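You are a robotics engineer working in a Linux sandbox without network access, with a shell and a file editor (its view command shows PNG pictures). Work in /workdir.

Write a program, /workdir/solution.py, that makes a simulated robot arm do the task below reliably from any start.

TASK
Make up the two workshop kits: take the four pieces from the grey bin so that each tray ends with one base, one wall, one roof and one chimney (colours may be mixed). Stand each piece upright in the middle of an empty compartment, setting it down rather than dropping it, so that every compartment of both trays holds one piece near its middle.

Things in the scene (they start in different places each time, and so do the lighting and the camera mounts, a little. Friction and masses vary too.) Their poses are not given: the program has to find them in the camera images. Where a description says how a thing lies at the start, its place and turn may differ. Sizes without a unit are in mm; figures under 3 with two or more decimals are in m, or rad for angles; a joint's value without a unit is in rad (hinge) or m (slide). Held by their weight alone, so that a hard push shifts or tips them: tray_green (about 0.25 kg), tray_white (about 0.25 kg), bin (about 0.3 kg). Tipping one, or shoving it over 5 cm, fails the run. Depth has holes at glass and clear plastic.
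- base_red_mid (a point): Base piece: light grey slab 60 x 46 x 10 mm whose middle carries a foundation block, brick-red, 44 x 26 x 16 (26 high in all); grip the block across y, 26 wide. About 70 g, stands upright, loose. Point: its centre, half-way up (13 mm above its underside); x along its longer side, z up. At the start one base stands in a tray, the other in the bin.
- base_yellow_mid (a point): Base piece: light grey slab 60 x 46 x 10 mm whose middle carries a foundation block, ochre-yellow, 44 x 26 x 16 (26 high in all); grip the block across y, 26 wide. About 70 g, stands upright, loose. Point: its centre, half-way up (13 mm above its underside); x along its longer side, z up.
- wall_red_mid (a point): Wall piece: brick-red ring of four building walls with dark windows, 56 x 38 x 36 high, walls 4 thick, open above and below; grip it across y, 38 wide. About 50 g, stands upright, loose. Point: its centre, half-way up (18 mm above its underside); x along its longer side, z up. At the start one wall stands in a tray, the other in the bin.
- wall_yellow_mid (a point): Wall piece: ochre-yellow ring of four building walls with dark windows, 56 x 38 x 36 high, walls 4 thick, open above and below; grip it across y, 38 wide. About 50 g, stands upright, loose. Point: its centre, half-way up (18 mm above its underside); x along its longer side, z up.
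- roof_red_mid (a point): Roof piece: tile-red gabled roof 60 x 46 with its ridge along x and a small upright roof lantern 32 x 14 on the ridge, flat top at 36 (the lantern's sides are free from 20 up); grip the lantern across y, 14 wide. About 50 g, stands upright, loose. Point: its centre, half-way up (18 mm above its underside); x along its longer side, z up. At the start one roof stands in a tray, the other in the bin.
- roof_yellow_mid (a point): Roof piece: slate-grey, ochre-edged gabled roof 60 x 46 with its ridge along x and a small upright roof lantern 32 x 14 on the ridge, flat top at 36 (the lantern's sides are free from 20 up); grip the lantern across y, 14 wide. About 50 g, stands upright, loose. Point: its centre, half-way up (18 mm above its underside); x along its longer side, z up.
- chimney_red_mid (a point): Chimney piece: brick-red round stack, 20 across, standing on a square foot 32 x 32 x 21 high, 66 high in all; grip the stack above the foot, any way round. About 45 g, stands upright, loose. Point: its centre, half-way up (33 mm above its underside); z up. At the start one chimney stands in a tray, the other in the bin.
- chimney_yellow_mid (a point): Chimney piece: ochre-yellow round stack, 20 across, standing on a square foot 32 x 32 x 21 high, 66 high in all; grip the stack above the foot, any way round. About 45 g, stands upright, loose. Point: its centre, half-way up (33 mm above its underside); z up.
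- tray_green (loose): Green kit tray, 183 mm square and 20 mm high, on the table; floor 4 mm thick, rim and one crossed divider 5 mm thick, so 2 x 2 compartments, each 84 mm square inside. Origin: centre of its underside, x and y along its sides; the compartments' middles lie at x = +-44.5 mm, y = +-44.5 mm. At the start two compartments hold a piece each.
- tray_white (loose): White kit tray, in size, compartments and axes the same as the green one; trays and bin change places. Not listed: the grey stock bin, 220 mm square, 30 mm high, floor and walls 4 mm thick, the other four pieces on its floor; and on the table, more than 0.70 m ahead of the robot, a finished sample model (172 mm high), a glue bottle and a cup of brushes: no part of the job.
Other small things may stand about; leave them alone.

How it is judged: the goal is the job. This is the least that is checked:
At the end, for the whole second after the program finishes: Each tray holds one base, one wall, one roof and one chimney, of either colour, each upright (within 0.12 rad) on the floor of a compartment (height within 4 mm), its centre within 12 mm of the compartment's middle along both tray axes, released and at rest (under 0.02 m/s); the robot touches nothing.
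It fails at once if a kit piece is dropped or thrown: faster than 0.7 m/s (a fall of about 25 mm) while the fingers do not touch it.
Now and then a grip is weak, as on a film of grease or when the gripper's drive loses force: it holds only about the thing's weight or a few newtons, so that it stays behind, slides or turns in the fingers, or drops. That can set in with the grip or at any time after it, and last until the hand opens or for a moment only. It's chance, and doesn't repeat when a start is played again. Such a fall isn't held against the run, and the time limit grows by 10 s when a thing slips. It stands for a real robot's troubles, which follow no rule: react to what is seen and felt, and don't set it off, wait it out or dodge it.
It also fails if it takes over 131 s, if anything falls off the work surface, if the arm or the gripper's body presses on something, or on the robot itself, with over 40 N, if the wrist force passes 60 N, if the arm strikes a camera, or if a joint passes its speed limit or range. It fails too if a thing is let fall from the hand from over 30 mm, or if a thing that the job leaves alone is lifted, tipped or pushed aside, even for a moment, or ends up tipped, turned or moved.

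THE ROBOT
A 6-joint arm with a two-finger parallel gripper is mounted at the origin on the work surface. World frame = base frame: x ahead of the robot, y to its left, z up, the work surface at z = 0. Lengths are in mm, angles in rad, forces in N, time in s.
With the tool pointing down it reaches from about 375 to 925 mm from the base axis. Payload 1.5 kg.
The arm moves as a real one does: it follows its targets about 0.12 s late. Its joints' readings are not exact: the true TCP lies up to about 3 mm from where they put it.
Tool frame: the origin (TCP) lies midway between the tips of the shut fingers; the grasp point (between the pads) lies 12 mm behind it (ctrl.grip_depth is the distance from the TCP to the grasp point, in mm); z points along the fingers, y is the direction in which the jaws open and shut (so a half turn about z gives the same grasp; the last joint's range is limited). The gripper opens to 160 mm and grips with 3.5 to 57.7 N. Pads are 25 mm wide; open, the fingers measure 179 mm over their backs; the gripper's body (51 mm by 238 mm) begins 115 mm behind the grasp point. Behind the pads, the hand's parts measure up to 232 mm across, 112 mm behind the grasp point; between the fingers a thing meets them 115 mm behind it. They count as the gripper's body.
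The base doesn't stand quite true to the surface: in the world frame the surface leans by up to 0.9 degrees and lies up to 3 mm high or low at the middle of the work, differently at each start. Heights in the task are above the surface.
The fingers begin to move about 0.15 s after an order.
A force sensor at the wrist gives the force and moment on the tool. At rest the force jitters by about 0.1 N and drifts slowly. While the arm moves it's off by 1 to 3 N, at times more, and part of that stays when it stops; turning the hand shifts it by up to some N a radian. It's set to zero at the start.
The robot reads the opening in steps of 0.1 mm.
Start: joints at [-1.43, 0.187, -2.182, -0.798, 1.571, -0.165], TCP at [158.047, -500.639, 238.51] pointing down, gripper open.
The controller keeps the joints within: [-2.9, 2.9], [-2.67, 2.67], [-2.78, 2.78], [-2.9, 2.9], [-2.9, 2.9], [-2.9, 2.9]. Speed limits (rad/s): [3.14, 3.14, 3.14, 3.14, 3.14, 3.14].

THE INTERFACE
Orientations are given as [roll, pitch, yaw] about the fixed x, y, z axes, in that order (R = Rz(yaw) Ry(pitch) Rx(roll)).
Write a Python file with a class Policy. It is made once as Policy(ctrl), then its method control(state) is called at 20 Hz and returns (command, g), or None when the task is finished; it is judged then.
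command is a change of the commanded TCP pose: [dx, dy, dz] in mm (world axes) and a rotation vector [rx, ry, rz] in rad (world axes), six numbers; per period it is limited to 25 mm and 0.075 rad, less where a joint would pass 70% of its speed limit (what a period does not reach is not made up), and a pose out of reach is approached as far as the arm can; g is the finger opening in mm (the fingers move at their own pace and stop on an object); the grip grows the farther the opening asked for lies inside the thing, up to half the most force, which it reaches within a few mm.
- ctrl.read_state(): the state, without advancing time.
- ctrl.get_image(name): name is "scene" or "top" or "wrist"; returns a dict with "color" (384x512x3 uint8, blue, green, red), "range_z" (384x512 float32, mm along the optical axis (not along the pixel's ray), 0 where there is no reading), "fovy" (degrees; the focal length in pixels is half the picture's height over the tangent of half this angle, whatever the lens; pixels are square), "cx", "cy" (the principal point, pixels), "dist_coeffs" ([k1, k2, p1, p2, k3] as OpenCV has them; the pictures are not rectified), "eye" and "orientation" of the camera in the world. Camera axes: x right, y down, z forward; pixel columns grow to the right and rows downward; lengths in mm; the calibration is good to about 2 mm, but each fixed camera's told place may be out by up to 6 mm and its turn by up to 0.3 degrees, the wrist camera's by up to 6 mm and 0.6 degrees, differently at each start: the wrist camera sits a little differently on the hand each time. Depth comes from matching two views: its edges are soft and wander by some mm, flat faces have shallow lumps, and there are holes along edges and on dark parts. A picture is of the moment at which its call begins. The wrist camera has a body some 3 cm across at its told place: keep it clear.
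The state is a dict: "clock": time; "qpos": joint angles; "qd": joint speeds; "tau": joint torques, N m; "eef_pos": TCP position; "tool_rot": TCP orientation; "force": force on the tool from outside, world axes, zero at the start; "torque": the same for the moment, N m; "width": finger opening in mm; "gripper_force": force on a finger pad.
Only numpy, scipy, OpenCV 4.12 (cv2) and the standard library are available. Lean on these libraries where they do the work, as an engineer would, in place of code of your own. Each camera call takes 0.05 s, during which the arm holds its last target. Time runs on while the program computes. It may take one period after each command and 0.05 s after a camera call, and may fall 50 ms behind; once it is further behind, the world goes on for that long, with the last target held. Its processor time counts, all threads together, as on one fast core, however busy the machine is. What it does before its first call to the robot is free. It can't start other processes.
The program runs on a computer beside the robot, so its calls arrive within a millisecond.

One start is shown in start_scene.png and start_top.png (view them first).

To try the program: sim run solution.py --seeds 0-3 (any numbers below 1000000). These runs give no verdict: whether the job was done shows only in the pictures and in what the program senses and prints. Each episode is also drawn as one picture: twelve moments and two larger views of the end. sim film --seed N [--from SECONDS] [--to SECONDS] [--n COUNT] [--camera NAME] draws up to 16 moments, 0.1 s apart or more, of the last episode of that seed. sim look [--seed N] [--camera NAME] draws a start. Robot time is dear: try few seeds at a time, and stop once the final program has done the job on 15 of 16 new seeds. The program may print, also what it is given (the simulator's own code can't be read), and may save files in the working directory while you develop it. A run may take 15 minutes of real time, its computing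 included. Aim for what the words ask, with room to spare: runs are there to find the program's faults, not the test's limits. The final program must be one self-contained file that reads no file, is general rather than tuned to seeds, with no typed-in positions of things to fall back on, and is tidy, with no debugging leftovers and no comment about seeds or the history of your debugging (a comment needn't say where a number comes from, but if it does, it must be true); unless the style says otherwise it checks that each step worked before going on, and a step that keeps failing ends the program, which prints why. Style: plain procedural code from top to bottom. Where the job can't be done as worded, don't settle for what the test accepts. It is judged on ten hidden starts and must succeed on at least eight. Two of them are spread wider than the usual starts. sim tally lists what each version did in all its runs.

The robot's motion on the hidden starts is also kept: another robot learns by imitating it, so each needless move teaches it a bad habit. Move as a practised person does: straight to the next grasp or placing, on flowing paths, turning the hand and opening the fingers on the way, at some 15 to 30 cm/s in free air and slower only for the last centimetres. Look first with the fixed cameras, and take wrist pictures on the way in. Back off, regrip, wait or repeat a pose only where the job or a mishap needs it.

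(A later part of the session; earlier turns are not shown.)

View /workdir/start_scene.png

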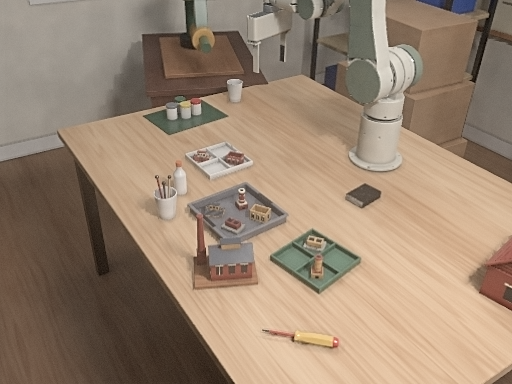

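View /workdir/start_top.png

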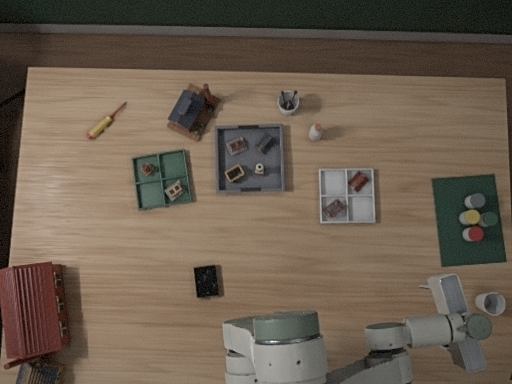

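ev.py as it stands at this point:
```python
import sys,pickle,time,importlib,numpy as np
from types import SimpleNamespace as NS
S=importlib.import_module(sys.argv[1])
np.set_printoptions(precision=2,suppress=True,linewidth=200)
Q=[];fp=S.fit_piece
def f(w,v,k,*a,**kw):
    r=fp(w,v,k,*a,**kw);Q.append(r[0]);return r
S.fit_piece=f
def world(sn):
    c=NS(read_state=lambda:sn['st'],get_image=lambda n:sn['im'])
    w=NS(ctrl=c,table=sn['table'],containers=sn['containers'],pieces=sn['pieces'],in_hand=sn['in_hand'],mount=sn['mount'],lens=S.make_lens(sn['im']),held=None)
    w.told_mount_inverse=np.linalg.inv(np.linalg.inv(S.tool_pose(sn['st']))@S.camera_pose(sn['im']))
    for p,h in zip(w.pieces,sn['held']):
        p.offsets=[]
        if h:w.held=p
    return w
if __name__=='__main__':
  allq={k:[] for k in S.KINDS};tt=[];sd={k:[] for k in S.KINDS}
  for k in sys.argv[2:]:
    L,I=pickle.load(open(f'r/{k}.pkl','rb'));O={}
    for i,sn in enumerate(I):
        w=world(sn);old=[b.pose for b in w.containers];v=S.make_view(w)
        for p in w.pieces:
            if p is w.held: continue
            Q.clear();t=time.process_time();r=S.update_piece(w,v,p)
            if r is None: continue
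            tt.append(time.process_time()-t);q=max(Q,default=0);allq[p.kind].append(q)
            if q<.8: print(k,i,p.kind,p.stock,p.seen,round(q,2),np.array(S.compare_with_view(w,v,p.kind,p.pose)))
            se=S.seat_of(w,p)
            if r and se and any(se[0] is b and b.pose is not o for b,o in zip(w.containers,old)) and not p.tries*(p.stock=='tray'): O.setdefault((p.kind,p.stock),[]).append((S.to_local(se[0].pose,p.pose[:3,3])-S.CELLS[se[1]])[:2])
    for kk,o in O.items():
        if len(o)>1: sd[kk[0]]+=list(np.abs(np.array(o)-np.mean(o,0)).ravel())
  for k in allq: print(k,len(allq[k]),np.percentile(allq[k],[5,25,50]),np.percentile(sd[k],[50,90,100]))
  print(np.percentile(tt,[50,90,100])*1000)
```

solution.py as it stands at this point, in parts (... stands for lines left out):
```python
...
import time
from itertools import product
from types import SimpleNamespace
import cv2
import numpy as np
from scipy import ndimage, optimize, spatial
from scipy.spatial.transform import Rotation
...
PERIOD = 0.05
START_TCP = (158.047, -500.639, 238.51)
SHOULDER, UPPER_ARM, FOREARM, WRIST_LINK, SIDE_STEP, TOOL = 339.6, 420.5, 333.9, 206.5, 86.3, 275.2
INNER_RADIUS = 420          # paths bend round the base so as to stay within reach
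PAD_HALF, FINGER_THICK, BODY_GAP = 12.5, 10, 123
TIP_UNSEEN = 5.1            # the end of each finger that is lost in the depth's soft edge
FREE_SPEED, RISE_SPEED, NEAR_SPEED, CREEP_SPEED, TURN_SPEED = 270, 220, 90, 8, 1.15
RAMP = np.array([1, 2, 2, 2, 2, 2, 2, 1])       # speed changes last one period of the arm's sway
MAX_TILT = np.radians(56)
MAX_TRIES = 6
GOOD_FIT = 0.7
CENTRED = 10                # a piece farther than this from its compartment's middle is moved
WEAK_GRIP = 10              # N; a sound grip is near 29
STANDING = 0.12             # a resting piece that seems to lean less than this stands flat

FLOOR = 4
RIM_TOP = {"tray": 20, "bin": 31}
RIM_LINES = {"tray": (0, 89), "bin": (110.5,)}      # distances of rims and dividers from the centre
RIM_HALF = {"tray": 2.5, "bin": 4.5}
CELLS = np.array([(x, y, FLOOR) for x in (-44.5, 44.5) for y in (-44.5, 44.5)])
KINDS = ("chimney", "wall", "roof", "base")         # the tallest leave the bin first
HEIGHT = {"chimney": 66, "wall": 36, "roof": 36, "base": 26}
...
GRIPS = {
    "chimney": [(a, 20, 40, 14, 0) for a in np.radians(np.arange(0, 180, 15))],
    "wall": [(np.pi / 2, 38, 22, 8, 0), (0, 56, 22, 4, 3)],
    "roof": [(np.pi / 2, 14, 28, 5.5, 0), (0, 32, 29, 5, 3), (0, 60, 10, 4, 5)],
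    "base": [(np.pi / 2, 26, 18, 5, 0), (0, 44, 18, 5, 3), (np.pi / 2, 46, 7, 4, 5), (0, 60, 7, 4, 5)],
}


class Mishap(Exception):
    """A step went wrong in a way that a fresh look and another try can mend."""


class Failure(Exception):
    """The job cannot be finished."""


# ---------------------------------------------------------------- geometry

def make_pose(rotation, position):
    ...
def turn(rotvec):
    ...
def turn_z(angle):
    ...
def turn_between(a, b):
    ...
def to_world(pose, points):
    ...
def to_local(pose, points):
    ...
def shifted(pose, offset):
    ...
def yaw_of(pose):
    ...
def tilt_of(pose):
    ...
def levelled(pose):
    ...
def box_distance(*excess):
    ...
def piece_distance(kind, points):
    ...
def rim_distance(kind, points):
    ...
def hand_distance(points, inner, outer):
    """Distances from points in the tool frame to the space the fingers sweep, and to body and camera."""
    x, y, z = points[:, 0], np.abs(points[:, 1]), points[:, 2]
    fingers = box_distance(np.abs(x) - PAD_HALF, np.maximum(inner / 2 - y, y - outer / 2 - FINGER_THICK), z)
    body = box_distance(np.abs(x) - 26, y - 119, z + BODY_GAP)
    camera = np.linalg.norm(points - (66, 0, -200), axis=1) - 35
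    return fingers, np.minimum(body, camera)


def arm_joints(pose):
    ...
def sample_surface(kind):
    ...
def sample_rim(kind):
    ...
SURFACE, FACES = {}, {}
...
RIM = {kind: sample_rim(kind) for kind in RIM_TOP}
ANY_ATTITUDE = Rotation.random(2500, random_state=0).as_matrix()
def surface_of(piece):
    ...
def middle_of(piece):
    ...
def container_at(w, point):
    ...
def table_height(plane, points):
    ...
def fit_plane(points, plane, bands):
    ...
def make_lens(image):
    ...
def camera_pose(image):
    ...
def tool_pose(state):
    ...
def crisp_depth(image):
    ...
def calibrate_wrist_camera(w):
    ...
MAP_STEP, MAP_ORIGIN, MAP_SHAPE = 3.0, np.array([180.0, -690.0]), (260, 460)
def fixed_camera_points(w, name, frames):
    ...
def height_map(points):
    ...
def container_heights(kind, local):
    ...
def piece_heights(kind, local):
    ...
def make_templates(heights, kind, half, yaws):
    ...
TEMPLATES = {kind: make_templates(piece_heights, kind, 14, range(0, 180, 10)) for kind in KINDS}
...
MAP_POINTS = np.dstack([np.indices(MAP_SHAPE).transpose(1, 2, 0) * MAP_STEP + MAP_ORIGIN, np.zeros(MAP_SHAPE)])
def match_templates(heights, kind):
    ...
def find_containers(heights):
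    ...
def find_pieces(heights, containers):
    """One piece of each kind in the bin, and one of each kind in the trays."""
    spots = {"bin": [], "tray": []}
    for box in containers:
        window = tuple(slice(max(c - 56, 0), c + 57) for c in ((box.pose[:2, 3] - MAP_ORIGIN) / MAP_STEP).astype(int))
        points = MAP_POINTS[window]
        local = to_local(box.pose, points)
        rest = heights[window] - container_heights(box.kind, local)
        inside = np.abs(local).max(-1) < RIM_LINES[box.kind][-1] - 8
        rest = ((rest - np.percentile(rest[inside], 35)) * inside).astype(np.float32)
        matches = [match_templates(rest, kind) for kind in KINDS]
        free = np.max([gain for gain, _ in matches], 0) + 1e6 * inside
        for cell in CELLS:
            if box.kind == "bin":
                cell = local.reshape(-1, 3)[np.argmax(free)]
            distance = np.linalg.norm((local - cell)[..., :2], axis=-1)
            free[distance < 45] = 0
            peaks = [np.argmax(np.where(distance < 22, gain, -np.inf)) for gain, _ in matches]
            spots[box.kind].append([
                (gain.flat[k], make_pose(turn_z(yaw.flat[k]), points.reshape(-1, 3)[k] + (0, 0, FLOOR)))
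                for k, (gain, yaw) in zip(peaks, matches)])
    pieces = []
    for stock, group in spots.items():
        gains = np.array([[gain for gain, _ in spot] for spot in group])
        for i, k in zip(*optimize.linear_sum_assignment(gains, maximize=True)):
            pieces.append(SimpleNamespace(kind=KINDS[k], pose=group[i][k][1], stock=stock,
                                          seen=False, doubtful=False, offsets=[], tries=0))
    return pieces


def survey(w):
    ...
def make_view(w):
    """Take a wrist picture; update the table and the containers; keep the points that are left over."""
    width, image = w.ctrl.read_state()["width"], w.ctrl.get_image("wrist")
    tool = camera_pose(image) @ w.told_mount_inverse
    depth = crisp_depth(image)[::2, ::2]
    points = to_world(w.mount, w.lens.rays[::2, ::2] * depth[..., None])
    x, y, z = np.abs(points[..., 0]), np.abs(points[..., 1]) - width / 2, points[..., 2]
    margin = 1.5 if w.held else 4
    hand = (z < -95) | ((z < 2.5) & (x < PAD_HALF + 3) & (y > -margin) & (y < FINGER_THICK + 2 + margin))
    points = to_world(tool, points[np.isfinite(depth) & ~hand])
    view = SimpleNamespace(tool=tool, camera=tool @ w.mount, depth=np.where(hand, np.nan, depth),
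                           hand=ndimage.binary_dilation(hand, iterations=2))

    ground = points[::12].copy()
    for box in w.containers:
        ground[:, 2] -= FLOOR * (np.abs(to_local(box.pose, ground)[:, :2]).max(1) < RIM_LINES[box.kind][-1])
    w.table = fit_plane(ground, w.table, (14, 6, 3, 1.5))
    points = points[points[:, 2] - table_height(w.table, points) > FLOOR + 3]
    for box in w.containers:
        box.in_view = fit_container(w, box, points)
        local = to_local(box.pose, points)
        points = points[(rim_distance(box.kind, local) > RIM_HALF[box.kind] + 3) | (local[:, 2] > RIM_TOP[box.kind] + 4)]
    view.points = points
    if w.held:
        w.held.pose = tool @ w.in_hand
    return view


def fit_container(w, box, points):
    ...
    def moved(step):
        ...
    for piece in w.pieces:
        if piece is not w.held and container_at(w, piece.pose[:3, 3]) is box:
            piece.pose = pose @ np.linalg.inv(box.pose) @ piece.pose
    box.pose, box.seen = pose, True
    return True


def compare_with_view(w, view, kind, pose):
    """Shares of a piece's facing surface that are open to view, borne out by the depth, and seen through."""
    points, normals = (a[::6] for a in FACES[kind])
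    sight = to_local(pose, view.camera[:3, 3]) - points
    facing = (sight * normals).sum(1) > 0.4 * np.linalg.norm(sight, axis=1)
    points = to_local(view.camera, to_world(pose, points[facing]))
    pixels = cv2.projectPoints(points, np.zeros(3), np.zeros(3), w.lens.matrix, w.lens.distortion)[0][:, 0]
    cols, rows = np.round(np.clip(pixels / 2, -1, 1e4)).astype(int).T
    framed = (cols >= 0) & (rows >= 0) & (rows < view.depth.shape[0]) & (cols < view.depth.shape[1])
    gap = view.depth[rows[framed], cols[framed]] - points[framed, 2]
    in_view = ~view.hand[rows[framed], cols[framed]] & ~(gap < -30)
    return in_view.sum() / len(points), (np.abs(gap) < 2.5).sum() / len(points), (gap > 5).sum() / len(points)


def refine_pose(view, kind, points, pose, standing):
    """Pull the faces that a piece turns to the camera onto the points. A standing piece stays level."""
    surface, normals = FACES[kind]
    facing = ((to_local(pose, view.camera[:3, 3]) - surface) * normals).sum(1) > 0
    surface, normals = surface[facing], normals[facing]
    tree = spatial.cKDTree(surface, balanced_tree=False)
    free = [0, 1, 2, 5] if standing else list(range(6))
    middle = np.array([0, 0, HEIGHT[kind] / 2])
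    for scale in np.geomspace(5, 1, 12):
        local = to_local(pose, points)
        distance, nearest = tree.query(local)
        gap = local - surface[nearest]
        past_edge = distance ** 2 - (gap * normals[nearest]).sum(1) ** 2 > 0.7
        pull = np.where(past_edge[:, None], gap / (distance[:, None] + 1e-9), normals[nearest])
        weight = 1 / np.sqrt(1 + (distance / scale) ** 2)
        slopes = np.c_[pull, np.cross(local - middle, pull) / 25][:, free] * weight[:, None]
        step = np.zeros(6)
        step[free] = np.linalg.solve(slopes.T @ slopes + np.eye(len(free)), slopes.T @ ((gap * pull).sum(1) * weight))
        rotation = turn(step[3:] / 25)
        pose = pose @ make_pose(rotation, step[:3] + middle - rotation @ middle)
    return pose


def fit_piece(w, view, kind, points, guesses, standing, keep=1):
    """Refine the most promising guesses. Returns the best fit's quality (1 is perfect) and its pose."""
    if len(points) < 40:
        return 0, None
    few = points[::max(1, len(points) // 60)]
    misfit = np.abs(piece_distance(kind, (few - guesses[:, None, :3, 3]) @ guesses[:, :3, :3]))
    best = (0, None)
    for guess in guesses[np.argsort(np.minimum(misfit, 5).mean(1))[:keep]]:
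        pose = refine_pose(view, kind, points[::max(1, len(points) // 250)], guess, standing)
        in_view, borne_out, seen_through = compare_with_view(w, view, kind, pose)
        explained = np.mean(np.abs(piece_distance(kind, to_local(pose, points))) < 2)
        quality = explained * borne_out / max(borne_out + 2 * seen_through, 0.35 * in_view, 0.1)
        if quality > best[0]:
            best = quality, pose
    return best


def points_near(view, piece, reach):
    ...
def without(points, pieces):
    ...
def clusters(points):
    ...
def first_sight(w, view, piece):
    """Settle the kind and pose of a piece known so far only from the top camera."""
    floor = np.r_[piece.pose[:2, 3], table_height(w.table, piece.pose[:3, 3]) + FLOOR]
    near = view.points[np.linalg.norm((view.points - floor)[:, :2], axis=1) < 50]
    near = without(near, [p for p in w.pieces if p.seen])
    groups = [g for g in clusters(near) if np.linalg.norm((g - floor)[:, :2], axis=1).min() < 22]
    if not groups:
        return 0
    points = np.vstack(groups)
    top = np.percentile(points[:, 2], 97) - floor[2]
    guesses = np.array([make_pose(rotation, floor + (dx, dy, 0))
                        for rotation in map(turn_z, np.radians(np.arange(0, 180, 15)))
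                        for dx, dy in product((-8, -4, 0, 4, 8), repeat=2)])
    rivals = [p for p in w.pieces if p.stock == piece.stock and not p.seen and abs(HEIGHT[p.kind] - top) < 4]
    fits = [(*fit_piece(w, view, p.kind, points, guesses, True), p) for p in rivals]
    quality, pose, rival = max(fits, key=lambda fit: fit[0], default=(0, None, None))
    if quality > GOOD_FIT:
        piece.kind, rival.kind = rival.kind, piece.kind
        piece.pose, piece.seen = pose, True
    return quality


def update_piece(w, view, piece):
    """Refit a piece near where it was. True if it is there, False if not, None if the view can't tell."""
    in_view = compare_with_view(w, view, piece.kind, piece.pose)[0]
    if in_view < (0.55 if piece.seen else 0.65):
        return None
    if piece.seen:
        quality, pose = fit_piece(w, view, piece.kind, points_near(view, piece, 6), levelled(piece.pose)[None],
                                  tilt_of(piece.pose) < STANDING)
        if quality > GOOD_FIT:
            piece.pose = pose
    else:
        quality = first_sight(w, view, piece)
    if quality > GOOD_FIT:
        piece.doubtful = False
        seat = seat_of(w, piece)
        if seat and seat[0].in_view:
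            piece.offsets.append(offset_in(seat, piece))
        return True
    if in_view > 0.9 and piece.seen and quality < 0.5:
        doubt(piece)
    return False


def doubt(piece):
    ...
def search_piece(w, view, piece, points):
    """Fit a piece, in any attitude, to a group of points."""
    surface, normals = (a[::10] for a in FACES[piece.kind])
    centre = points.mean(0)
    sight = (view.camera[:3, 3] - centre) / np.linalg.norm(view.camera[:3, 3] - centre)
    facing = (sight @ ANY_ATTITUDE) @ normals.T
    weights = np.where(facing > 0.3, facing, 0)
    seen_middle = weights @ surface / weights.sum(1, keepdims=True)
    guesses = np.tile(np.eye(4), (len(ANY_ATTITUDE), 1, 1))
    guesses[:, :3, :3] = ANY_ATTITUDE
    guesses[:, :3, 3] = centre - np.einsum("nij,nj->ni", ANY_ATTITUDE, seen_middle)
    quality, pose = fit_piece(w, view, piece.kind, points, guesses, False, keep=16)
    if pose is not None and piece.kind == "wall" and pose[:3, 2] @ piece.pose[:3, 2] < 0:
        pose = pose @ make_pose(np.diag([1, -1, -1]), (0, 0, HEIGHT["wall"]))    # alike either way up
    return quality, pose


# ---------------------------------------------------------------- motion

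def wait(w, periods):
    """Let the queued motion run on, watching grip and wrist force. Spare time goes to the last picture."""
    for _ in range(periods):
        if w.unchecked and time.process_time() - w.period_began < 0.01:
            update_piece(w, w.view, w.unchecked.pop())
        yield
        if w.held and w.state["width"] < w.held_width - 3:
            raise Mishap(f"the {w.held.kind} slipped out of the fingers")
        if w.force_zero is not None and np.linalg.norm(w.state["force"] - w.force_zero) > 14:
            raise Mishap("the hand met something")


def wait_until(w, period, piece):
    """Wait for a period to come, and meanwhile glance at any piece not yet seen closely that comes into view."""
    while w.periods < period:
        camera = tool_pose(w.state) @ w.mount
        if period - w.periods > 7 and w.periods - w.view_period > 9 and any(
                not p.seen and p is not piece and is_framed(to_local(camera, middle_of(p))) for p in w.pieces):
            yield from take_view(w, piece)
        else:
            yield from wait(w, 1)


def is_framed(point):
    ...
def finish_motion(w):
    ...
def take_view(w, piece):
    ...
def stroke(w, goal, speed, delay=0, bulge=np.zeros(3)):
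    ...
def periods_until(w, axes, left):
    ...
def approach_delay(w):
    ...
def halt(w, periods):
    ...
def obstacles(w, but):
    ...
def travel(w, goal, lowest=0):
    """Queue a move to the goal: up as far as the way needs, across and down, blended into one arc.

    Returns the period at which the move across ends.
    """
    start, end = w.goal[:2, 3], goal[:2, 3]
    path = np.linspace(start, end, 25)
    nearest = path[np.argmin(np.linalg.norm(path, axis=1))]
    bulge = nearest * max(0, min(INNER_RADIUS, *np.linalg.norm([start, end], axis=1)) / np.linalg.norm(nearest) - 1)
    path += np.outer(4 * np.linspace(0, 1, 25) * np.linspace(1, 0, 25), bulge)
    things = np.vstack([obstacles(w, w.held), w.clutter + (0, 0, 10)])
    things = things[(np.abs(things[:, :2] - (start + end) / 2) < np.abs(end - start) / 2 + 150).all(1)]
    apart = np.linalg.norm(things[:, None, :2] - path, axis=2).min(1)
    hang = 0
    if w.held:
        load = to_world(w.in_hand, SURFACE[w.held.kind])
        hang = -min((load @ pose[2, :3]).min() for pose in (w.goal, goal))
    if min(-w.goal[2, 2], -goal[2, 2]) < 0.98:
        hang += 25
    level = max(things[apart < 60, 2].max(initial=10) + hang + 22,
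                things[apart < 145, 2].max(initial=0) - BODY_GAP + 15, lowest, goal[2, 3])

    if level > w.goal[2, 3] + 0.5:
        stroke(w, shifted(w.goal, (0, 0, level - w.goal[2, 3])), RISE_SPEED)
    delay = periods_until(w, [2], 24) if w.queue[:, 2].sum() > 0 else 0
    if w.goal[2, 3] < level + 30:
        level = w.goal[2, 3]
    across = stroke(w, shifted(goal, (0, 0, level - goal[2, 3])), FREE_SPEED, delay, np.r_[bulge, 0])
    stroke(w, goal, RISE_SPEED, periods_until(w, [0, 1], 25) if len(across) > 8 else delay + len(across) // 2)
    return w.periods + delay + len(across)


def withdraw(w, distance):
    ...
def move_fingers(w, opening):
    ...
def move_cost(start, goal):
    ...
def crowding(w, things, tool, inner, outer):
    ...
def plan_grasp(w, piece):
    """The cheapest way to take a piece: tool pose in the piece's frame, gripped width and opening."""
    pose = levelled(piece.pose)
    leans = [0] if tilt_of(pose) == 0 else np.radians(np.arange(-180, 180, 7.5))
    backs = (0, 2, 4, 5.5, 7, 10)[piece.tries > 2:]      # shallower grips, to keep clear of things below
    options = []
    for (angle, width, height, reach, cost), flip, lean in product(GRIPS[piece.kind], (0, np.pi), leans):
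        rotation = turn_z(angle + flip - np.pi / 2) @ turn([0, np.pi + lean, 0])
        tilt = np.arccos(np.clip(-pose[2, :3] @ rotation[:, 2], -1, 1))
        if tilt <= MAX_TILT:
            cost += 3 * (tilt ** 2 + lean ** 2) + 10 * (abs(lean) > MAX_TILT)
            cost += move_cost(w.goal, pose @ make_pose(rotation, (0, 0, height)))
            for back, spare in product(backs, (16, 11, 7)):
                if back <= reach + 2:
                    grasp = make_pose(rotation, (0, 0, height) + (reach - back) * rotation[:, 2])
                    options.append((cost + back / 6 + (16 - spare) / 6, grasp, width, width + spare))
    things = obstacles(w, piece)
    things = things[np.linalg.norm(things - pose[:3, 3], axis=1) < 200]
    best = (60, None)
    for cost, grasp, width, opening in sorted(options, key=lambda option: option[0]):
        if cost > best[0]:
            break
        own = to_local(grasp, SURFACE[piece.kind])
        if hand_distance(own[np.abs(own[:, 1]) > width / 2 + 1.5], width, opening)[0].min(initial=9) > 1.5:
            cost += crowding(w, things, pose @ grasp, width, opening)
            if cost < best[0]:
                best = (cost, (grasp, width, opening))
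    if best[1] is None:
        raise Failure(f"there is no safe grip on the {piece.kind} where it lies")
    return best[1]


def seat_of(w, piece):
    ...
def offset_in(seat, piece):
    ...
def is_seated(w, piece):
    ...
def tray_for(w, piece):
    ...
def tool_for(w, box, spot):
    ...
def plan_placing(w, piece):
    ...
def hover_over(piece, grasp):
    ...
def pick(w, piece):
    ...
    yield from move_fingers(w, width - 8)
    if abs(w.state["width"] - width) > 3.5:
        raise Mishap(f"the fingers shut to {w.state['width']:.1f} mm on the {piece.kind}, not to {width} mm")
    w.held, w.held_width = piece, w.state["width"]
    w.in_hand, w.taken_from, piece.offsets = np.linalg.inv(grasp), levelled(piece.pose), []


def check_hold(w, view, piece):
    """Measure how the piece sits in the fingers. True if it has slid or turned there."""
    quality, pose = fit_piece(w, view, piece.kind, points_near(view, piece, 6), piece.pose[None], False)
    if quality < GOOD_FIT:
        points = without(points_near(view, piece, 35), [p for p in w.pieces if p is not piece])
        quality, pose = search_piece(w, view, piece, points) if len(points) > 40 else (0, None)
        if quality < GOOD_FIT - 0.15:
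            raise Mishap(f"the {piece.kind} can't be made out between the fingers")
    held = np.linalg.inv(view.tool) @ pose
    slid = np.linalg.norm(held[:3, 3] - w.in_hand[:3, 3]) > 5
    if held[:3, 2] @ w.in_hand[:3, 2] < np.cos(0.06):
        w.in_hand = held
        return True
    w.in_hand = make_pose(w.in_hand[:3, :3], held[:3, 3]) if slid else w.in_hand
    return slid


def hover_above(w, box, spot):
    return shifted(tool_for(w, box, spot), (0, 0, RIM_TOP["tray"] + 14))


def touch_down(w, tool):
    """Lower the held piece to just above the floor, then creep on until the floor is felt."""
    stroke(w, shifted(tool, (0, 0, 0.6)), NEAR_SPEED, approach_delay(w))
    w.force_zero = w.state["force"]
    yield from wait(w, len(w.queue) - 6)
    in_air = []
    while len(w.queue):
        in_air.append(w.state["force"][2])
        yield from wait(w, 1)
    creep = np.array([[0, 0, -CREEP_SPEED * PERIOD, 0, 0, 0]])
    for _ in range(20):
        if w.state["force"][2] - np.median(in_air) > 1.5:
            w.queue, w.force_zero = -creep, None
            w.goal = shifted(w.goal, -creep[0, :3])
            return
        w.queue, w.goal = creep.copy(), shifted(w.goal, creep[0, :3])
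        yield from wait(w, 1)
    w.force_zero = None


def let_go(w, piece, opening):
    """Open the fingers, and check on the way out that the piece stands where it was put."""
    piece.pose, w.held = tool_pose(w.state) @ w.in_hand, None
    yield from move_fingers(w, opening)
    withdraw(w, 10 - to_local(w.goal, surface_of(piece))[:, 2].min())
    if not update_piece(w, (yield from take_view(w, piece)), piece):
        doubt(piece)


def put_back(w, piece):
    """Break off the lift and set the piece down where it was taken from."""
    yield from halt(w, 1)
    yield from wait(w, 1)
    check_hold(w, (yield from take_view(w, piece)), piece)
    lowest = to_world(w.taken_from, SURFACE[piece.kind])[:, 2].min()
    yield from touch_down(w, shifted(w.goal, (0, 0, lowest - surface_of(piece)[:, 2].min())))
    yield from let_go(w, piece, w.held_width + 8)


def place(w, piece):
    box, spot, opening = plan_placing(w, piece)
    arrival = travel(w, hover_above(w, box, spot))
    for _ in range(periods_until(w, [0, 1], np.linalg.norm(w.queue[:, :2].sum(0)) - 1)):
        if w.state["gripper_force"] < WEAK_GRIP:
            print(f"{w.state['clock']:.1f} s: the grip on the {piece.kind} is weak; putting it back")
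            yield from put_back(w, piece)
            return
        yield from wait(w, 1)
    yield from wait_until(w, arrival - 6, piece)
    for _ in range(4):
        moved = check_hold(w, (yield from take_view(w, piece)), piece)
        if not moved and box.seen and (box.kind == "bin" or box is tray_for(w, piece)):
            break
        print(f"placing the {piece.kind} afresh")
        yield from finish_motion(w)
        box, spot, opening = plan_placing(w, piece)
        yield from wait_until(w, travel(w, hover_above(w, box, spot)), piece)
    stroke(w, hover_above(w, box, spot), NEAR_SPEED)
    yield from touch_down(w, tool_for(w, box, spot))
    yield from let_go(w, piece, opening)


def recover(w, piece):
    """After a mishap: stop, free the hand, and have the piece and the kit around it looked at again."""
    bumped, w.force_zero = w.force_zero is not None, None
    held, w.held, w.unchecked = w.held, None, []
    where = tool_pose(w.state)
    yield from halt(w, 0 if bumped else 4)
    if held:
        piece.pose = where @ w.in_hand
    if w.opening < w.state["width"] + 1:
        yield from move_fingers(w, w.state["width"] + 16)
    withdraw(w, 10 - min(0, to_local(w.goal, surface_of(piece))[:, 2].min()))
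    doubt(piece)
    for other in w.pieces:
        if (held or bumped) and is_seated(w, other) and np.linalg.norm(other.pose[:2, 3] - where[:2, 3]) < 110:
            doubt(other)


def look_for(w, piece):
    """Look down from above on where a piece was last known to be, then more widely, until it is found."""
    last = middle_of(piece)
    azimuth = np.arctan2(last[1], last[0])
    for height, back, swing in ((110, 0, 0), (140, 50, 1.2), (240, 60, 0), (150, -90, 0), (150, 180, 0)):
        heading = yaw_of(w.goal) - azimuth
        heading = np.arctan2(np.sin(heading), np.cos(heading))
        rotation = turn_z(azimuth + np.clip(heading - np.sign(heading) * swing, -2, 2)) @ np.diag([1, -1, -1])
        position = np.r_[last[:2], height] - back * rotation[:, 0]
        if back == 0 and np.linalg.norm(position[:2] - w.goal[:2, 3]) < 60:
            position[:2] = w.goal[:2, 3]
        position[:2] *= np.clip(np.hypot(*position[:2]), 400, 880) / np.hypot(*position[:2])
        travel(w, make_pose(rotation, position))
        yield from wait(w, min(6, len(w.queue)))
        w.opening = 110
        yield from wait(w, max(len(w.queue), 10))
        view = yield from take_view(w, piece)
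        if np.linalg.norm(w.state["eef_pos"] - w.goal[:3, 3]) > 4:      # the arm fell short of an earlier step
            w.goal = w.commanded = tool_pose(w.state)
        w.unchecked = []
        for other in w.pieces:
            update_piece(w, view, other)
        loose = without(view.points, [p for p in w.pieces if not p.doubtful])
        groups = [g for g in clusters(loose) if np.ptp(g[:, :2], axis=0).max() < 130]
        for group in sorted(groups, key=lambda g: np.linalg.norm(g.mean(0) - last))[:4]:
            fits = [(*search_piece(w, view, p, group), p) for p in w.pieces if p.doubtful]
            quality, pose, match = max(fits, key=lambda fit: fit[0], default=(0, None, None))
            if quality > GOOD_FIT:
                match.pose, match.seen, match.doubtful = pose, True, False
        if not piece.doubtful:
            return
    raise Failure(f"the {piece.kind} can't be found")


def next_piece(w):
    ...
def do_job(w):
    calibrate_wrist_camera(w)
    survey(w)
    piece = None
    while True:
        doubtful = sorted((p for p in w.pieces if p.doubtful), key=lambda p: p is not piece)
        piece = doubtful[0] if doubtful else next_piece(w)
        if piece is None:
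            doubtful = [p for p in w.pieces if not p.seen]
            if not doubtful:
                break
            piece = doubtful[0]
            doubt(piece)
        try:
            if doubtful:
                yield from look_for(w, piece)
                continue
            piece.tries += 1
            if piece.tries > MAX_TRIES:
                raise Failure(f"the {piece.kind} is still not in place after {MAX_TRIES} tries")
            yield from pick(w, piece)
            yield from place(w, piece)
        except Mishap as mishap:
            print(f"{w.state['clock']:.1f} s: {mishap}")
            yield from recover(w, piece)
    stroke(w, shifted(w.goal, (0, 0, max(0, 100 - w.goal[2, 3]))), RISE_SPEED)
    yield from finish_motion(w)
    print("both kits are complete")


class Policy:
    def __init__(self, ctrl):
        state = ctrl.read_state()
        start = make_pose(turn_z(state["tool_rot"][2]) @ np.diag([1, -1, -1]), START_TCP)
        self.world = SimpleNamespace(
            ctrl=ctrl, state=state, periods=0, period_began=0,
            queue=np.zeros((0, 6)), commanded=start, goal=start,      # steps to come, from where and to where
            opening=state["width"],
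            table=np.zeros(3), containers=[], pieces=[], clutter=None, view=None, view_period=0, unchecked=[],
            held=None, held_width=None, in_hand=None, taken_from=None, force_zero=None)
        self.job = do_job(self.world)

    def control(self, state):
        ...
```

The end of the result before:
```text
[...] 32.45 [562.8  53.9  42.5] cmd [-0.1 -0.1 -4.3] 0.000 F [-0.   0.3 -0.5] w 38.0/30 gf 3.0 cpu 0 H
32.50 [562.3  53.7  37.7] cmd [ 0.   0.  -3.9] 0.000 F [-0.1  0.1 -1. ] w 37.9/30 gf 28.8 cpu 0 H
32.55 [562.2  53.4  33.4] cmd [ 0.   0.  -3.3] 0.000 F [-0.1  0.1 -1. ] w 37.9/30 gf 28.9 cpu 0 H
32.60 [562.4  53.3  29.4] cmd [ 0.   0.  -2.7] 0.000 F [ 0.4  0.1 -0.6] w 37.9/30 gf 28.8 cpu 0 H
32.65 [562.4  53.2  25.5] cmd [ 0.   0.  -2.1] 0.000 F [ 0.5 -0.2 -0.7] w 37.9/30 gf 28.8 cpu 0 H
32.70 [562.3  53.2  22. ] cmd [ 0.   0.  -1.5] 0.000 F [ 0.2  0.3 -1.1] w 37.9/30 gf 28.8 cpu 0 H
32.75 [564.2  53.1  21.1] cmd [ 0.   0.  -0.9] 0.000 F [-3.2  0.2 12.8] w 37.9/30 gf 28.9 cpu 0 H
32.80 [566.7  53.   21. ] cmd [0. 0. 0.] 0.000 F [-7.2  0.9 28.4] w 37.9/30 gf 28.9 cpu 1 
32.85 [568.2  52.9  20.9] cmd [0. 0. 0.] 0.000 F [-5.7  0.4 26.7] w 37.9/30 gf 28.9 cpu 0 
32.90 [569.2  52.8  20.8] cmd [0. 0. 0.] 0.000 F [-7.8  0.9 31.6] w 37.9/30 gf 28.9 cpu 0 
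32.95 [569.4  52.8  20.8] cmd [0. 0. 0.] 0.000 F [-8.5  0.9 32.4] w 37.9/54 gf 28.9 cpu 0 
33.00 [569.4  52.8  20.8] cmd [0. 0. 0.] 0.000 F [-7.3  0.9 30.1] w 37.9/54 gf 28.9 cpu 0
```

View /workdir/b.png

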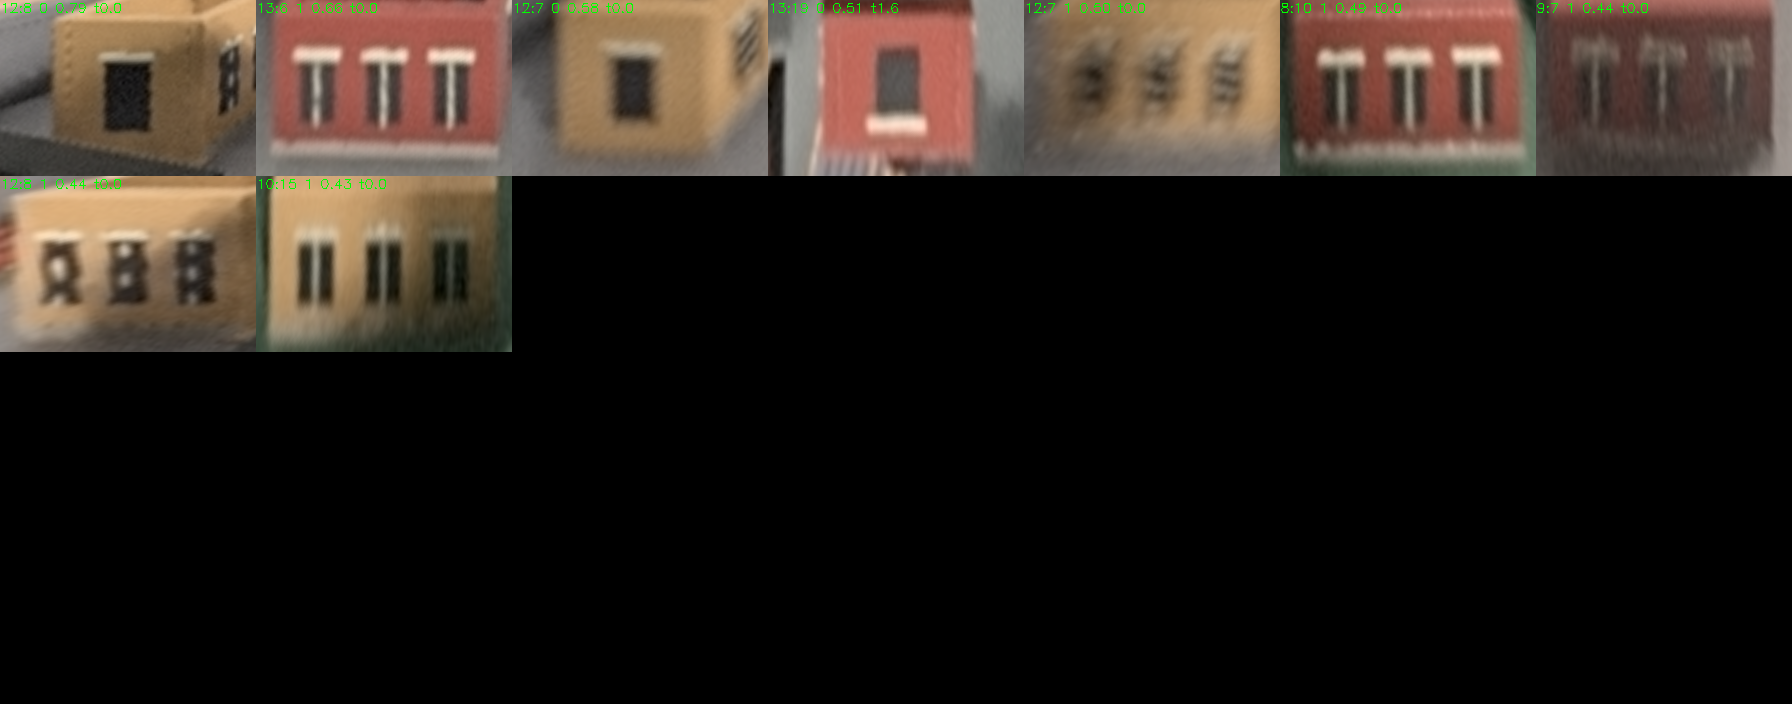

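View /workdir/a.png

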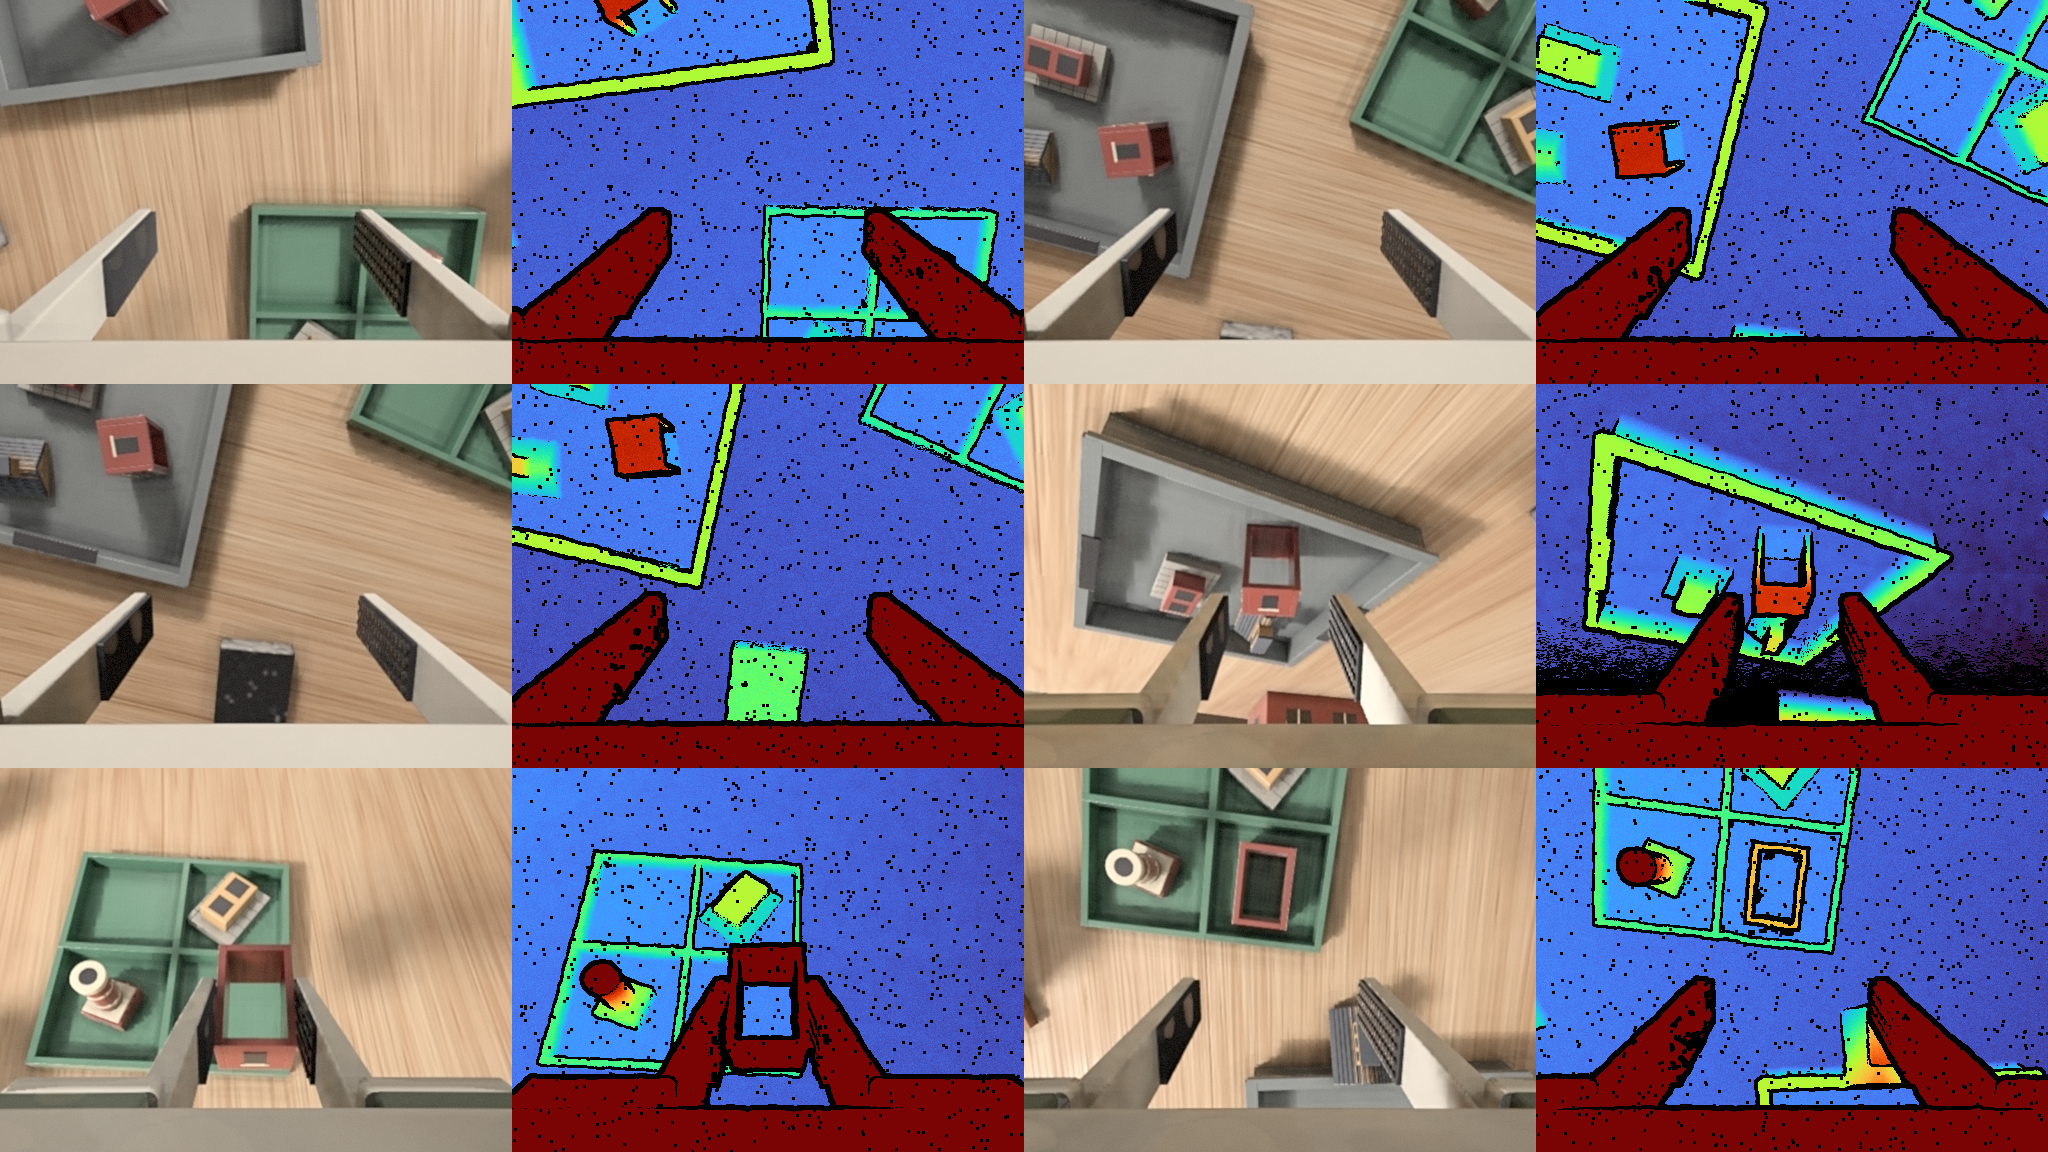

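```bash
cd /workdir; cat edh.py - > ed6.py <<'E'
between("def compare_with_view","def refine_pose",'''def project(w, view, points):
    """For world points: their pixels, whether these are in the picture, and the depth seen less their own."""
    points = to_local(view.camera, points)
    pixels = cv2.projectPoints(points, np.zeros(3), np.zeros(3), w.lens.matrix, w.lens.distortion)[0][:, 0]
    inside = np.clip(pixels, 0, np.array(view.color.shape[1::-1]) - 2)
    cols, rows = np.round(inside / 2).astype(int).T
    clear = (inside == pixels).all(1) & ~view.hand[rows, cols]
    gap = np.where(clear, view.depth[rows, cols] - points[:, 2], np.nan)
    return np.round(inside).astype(int), clear & ~(gap < -30), gap


def compare_with_view(w, view, kind, pose):
    """Shares of a piece's facing surface that are open to view, borne out by the depth, and seen through."""
    points, normals = (a[::6] for a in FACES[kind])
    sight = to_local(pose, view.camera[:3, 3]) - points
    facing = (sight * normals).sum(1) > 0.4 * np.linalg.norm(sight, axis=1)
    _, in_view, gap = project(w, view, to_world(pose, points[facing]))
    return in_view.mean(), np.mean(np.abs(gap) < 2.5), np.mean(gap > 5)


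def lintel_contrast(w, view, pose):
    """How much paler a wall is above its windows than at their feet: negative if the pose is upside down."""
    contrasts = []
    for axis, side in product((0, 1), (-1, 1)):
        band = np.zeros((2, 3, 21, 3))
        band[..., axis] = side * (28, 19)[axis]
        band[..., 1 - axis] = np.linspace(-1, 1, 21) * (4, 20)[axis]
        band[..., 2] = 18 + np.outer((1, -1), (7.2, 8.2, 9.2))[..., None]
        sight = to_local(pose, view.camera[:3, 3]) - band.mean((0, 1, 2))
        pixels, _, gap = project(w, view, to_world(pose, band.reshape(-1, 3)))
        if side * sight[axis] > 0.35 * np.linalg.norm(sight) and np.mean(np.abs(gap) < 4) > 0.7:
            upper, lower = view.color[pixels[:, 1], pixels[:, 0], 1].reshape(2, -1).mean(1)
            contrasts.append((upper - lower) / (upper + lower + 1))
    return max(contrasts, key=abs, default=0)


def right_way_up(w, view, piece, pose):
    """A wall's shape is alike either way up: go by its lintels, or failing that by how it was before."""
    if piece.kind != "wall":
        return pose
    contrast = lintel_contrast(w, view, pose)
    if contrast < -0.1 or (contrast < 0.1 and pose[:3, 2] @ piece.pose[:3, 2] < 0):
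        return pose @ make_pose(np.diag([1, -1, -1]), (0, 0, HEIGHT["wall"]))
    return pose


''')
rep("camera=tool @ w.mount, depth=np.where(hand, np.nan, depth),","camera=tool @ w.mount, color=image[\"color\"], depth=depth,")
between("    best = (0, None)\n    for guess","        pose = refine_pose",'''    misfit = np.minimum(misfit, 5).mean(1)
    order = np.argsort(misfit)
    if keep > 1:
        order = sorted(order[:15 * keep], key=lambda k: misfit[k] + 5 * compare_with_view(w, view, kind, guesses[k])[2])
    best = (0, None)
    for guess in guesses[order[:keep]]:
''')
between("    if pose is not None and piece.kind == \"wall\"","\n\n# ---------------------------------------------------------------- motion","    return quality, right_way_up(w, view, piece, pose) if quality else None\n")
rep("        if quality > GOOD_FIT:\n            piece.pose = pose\n","        if quality > GOOD_FIT:\n            piece.pose = right_way_up(w, view, piece, pose) if piece.has_fallen else pose\n")
rep("offsets=[], tries=0)","has_fallen=False, offsets=[], tries=0)")

rep('''class Failure(''','''class Bump(Mishap):
    """The hand or its load met something."""


class Failure(''')
between("        if w.held and w.state[\"width\"] <","def wait_until",'''        if w.held and w.state["gripper_force"] > 0.5:
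            w.held.pose = tool_pose(w.state) @ w.in_hand
        if w.held and w.state["gripper_force"] < WEAK_GRIP:
            w.faltered = True
        if w.held and w.state["width"] < w.held_width - 2.5 and w.faltered:
            raise Mishap(f"the {w.held.kind} slipped out of the fingers")
        if w.force_zero is not None and np.linalg.norm(w.state["force"] - w.force_zero) > 10:
            w.force_zero = None
            w.queue = np.r_[w.state["eef_pos"] - w.commanded[:3, 3] - w.goal[:3, 2], 0, 0, 0][None]
            yield
            yield from halt(w, 0)
            raise Bump("the hand met something")


''')
rep("    if w.held:\n        w.held.pose = tool @ w.in_hand\n","")
rep("taken_from=None, ","taken_from=None, faltered=False, ")
between("def check_hold","def hover_above",'''def check_hold(w, piece):
    """See how the piece sits in the fingers. True if it has turned there, None if it can't be made out."""
    w.faltered = False
    view = yield from take_view(w, piece)
    piece.pose = view.tool @ w.in_hand
    quality, pose = fit_piece(w, view, piece.kind, points_near(view, piece, 8), piece.pose[None], False)
    if quality < GOOD_FIT + 0.15:
        yield from halt(w, 3)
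        points = without(points_near(view, piece, 35), [p for p in w.pieces if p is not piece])
        piece.pose = view.tool @ w.in_hand
        quality, pose = max((quality, pose), search_piece(w, view, piece, points), key=lambda fit: fit[0])
        if quality < GOOD_FIT - 0.15:
            return None
    held = np.linalg.inv(view.tool) @ pose
    if held[:3, 2] @ w.in_hand[:3, 2] < np.cos(0.06):
        w.in_hand = held
        return True
    w.in_hand = make_pose(w.in_hand[:3, :3], held[:3, 3])
    return False


''')
rep('''    surface, normals = (a[::10] for a in FACES[piece.kind])
''','''    if len(points) < 40:
        return 0, None
    surface, normals = (a[::10] for a in FACES[piece.kind])
''')
between("def touch_down","def let_go",'''def touch_down(w, tool, speed):
    """Lower the held piece to just above the floor, then creep on until the floor is felt.

    Breaks off and returns False if the grip faltered and took hold again, as the piece may then hang lower.
    """
    stroke(w, shifted(tool, (0, 0, 0.6)), speed, approach_delay(w))
    w.force_zero = w.state["force"]
    in_air = [w.state["force"][2]]
    while len(w.queue):
        if w.faltered and w.state["gripper_force"] > WEAK_GRIP and len(w.queue) > 3:
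            w.force_zero = None
            yield from halt(w, 0)
            return False
        in_air.append(w.state["force"][2])
        yield from wait(w, 1)
    creep = np.array([[0, 0, -CREEP_SPEED * PERIOD, 0, 0, 0]])
    for _ in range(25):
        if w.state["force"][2] - np.median(in_air[-6:]) > 1.5:
            break
        w.queue, w.goal = creep.copy(), shifted(w.goal, creep[0, :3])
        yield from wait(w, 1)
    w.queue, w.goal, w.force_zero = -creep, shifted(w.goal, -creep[0, :3]), None
    return True


''')
rep("piece)), piece):\n        doubt(piece)","piece)), piece) or tilt_of(piece.pose) > STANDING:\n        doubt(piece)")
between("def put_back","def look_for",'''def put_back(w, piece):
    """Break off the lift and set the piece down where it was taken from."""
    yield from halt(w, 1)
    for _ in range(MAX_TRIES):
        yield from check_hold(w, piece)
        lowest = to_world(w.taken_from, SURFACE[piece.kind])[:, 2].min()
        drop = to_world(w.goal @ w.in_hand, SURFACE[piece.kind])[:, 2].min() - lowest
        if (yield from touch_down(w, shifted(w.goal, (0, 0, -drop)), NEAR_SPEED / 2)):
            return (yield from let_go(w, piece, w.held_width + 8))
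    raise Failure(f"the grip on the {piece.kind} keeps faltering")


def place(w, piece):
    box, spot, opening = plan_placing(w, piece)
    arrival = travel(w, hover_above(w, box, spot))
    for _ in range(periods_until(w, [0, 1], np.linalg.norm(w.queue[:, :2].sum(0)) - 1)):
        if w.state["gripper_force"] < WEAK_GRIP:
            print(f"{w.state['clock']:.1f} s: the grip on the {piece.kind} is weak; putting it back")
            return (yield from put_back(w, piece))
        yield from wait(w, 1)
    yield from wait_until(w, arrival - 6, piece)

    speed = NEAR_SPEED
    for attempt in range(MAX_TRIES):
        turned = yield from check_hold(w, piece)
        wrong_tray = box.kind == "tray" and box is not tray_for(w, piece)
        if attempt < 3 and (turned or wrong_tray or not box.seen):
            print(f"{w.state['clock']:.1f} s: planning afresh where to put the {piece.kind}")
            box, spot, opening = plan_placing(w, piece)
            yield from wait_until(w, travel(w, hover_above(w, box, spot)), piece)
            continue
        tool = tool_for(w, box, spot)
        stroke(w, shifted(tool, (0, 0, np.clip(w.goal[2, 3] - tool[2, 3], 1, HOVER))), NEAR_SPEED)
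        try:
            if not (yield from touch_down(w, tool, NEAR_SPEED / 3 if turned is None else speed)):
                continue
        except Bump:
            print(f"{w.state['clock']:.1f} s: the {piece.kind} met something on the way down")
            if speed == NEAR_SPEED and w.goal[2, 3] - tool[2, 3] > 12:
                speed = NEAR_SPEED / 3
                stroke(w, hover_above(w, box, spot), NEAR_SPEED)
                yield from finish_motion(w)
                continue
        return (yield from let_go(w, piece, opening))
    raise Failure(f"the {piece.kind} can't be set down")


def recover(w, piece, bumped):
    """After a mishap: stop, free the hand, and have the piece and the kit around it looked at again."""
    fell = w.held is not None
    piece.has_fallen |= fell
    w.held, w.force_zero, w.unchecked = None, None, []
    yield from halt(w, 4)
    if w.opening < w.state["width"] - 1:
        yield from move_fingers(w, w.state["width"] + 10)
    withdraw(w, 10 - min(0, to_local(w.goal, surface_of(piece))[:, 2].min()))
    doubt(piece)
    for other in w.pieces:
        if (fell or bumped) and is_seated(w, other) and np.linalg.norm((other.pose - piece.pose)[:2, 3]) < 120:
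            doubt(other)


''')
rep("yield from recover(w, piece)","yield from recover(w, piece, isinstance(mishap, Bump))")
rep("RIM_TOP[\"tray\"] + 14))","HOVER))")
rep("MAX_TILT = np.radians(56)\n","HOVER = 34                  # height of a held piece over its place before it is lowered\nPICK_TILT, PLACE_TILT = np.radians(56), np.radians(65)\n")
rep("if tilt <= MAX_TILT","if tilt <= PICK_TILT");rep("(abs(lean) > MAX_TILT)","(abs(lean) > PLACE_TILT - 0.05)");rep("MAX_TILT","PLACE_TILT",0)
rep('''    return fingers, np.minimum(body, camera)''','''    wrist = box_distance(np.hypot(x, y) - 75, z + 215)
    return fingers, np.minimum.reduce([body, camera, wrist])''')
rep("and to body and camera","and to the rest of the hand")
rep("    if lean <= PLACE_TILT:\n        choices.insert(0, (tray_for(w, piece), CELLS, np.eye(3), 90 if piece.kind != \"chimney\" else 15))\n    for box, places, attitude, yaw_step in choices:",
    "    if lean <= PLACE_TILT:\n        choices.insert(0, (tray_for(w, piece), CELLS, np.eye(3), 90 if piece.kind != \"chimney\" else 15))\n    for box, places, attitude, yaw_step in choices:")
open('solution.py','w').write(s)
E
python3 ed6.py; sed -i 's/p.offsets=\[\]/p.offsets=[];p.has_fallen=False/' ev.py
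cat > o6.py <<'E'
import sys;sys.argv=['','solution']
from ev import *
C=[];bad=0;n=0;TT=[]
for k in range(8,14):
  I=pickle.load(open(f'r/{k}.pkl','rb'))[1]
  for i,sn in enumerate(I):
    w=world(sn);v=S.make_view(w)
    for p in w.pieces:
        if not p.seen or p is w.held: continue
        r=S.update_piece(w,v,p)
        if p.kind=='wall' and r:
            c=S.lintel_contrast(w,v,p.pose)
            if c: C.append((k,i,p.stock,round(c,2)))
        if r and i%4==0 and S.compare_with_view(w,v,p.kind,p.pose)[0]>.85:
            t=time.process_time();q,pose=S.search_piece(w,v,p,S.points_near(v,p,6));n+=1;TT.append(time.process_time()-t)
            if q<.8 or pose[:3,2]@p.pose[:3,2]<.98: print('search',k,i,p.kind,q,S.tilt_of(pose))
    if k==13 and i in(14,15,16,17,18,23):
        p=[p for p in w.pieces if p.doubtful][0]
        for g in S.clusters(S.without(v.points,[p for p in w.pieces if not p.doubtful])):
            q,pose=S.search_piece(w,v,p,g);print(k,i,p.kind,len(g),round(q,2),pose[:3,3],pose[:3,2],S.lintel_contrast(w,v,pose))
print(C,n,np.mean(TT))
E
OMP_NUM_THREADS=1 python3 o6.py
```

```text
search 9 16 roof 0.4705502840934649 2.043517184888331
search 12 16 wall 0.3156093542049559 0.010105641615496949
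search 12 28 roof 0.4658614695937902 2.0079809520863288
13 14 wall 361 0.99 [409.   343.21  29.74] [ 0.36 -0.93  0.  ] 0
13 15 wall 127 0.11 [254.7  194.81 -14.66] [ 0.55 -0.25  0.8 ] 0
13 15 wall 653 0.36 [424.08 310.45  38.82] [-0.35  0.94 -0.  ] 0.13054317443529503
13 16 wall 697 0.17 [221.38 179.49  36.91] [ 1.   -0.01  0.01] 0
13 16 wall 295 0.99 [420.68 310.36  29.57] [-0.36  0.93 -0.01] 0.4386807556836375
13 17 wall 407 0.54 [413.41 306.77  38.51] [-0.34  0.94  0.01] 0
13 18 wall 1253 0.08 [236.04 169.94   6.23] [0.1  0.64 0.77] 0
13 18 wall 670 1.0 [422.03 310.32  29.98] [-0.37  0.93 -0.01] 0.42383742218967413
13 23 roof 636 0.51 [463.89 236.2   26.13] [-0.62  0.38 -0.69] 0
search 13 24 wall 0.34610021381426054 0.013544912145469669
[(8, 10, 'bin', np.float64(0.39)), (9, 7, 'bin', np.float64(0.19)), (10, 15, 'tray', np.float64(0.35)), (10, 16, 'tray', np.float64(0.27)), (12, 7, 'bin', np.float64(0.17)), (12, 8, 'bin', np.float64(0.64)), (13, 6, 'bin', np.float64(0.33)), (13, 10, 'bin', np.float64(0.28)), (13, 19, 'bin', np.float64(-0.44)), (13, 32, 'tray', np.float64(0.18))] 43 0.23145379332558136
```

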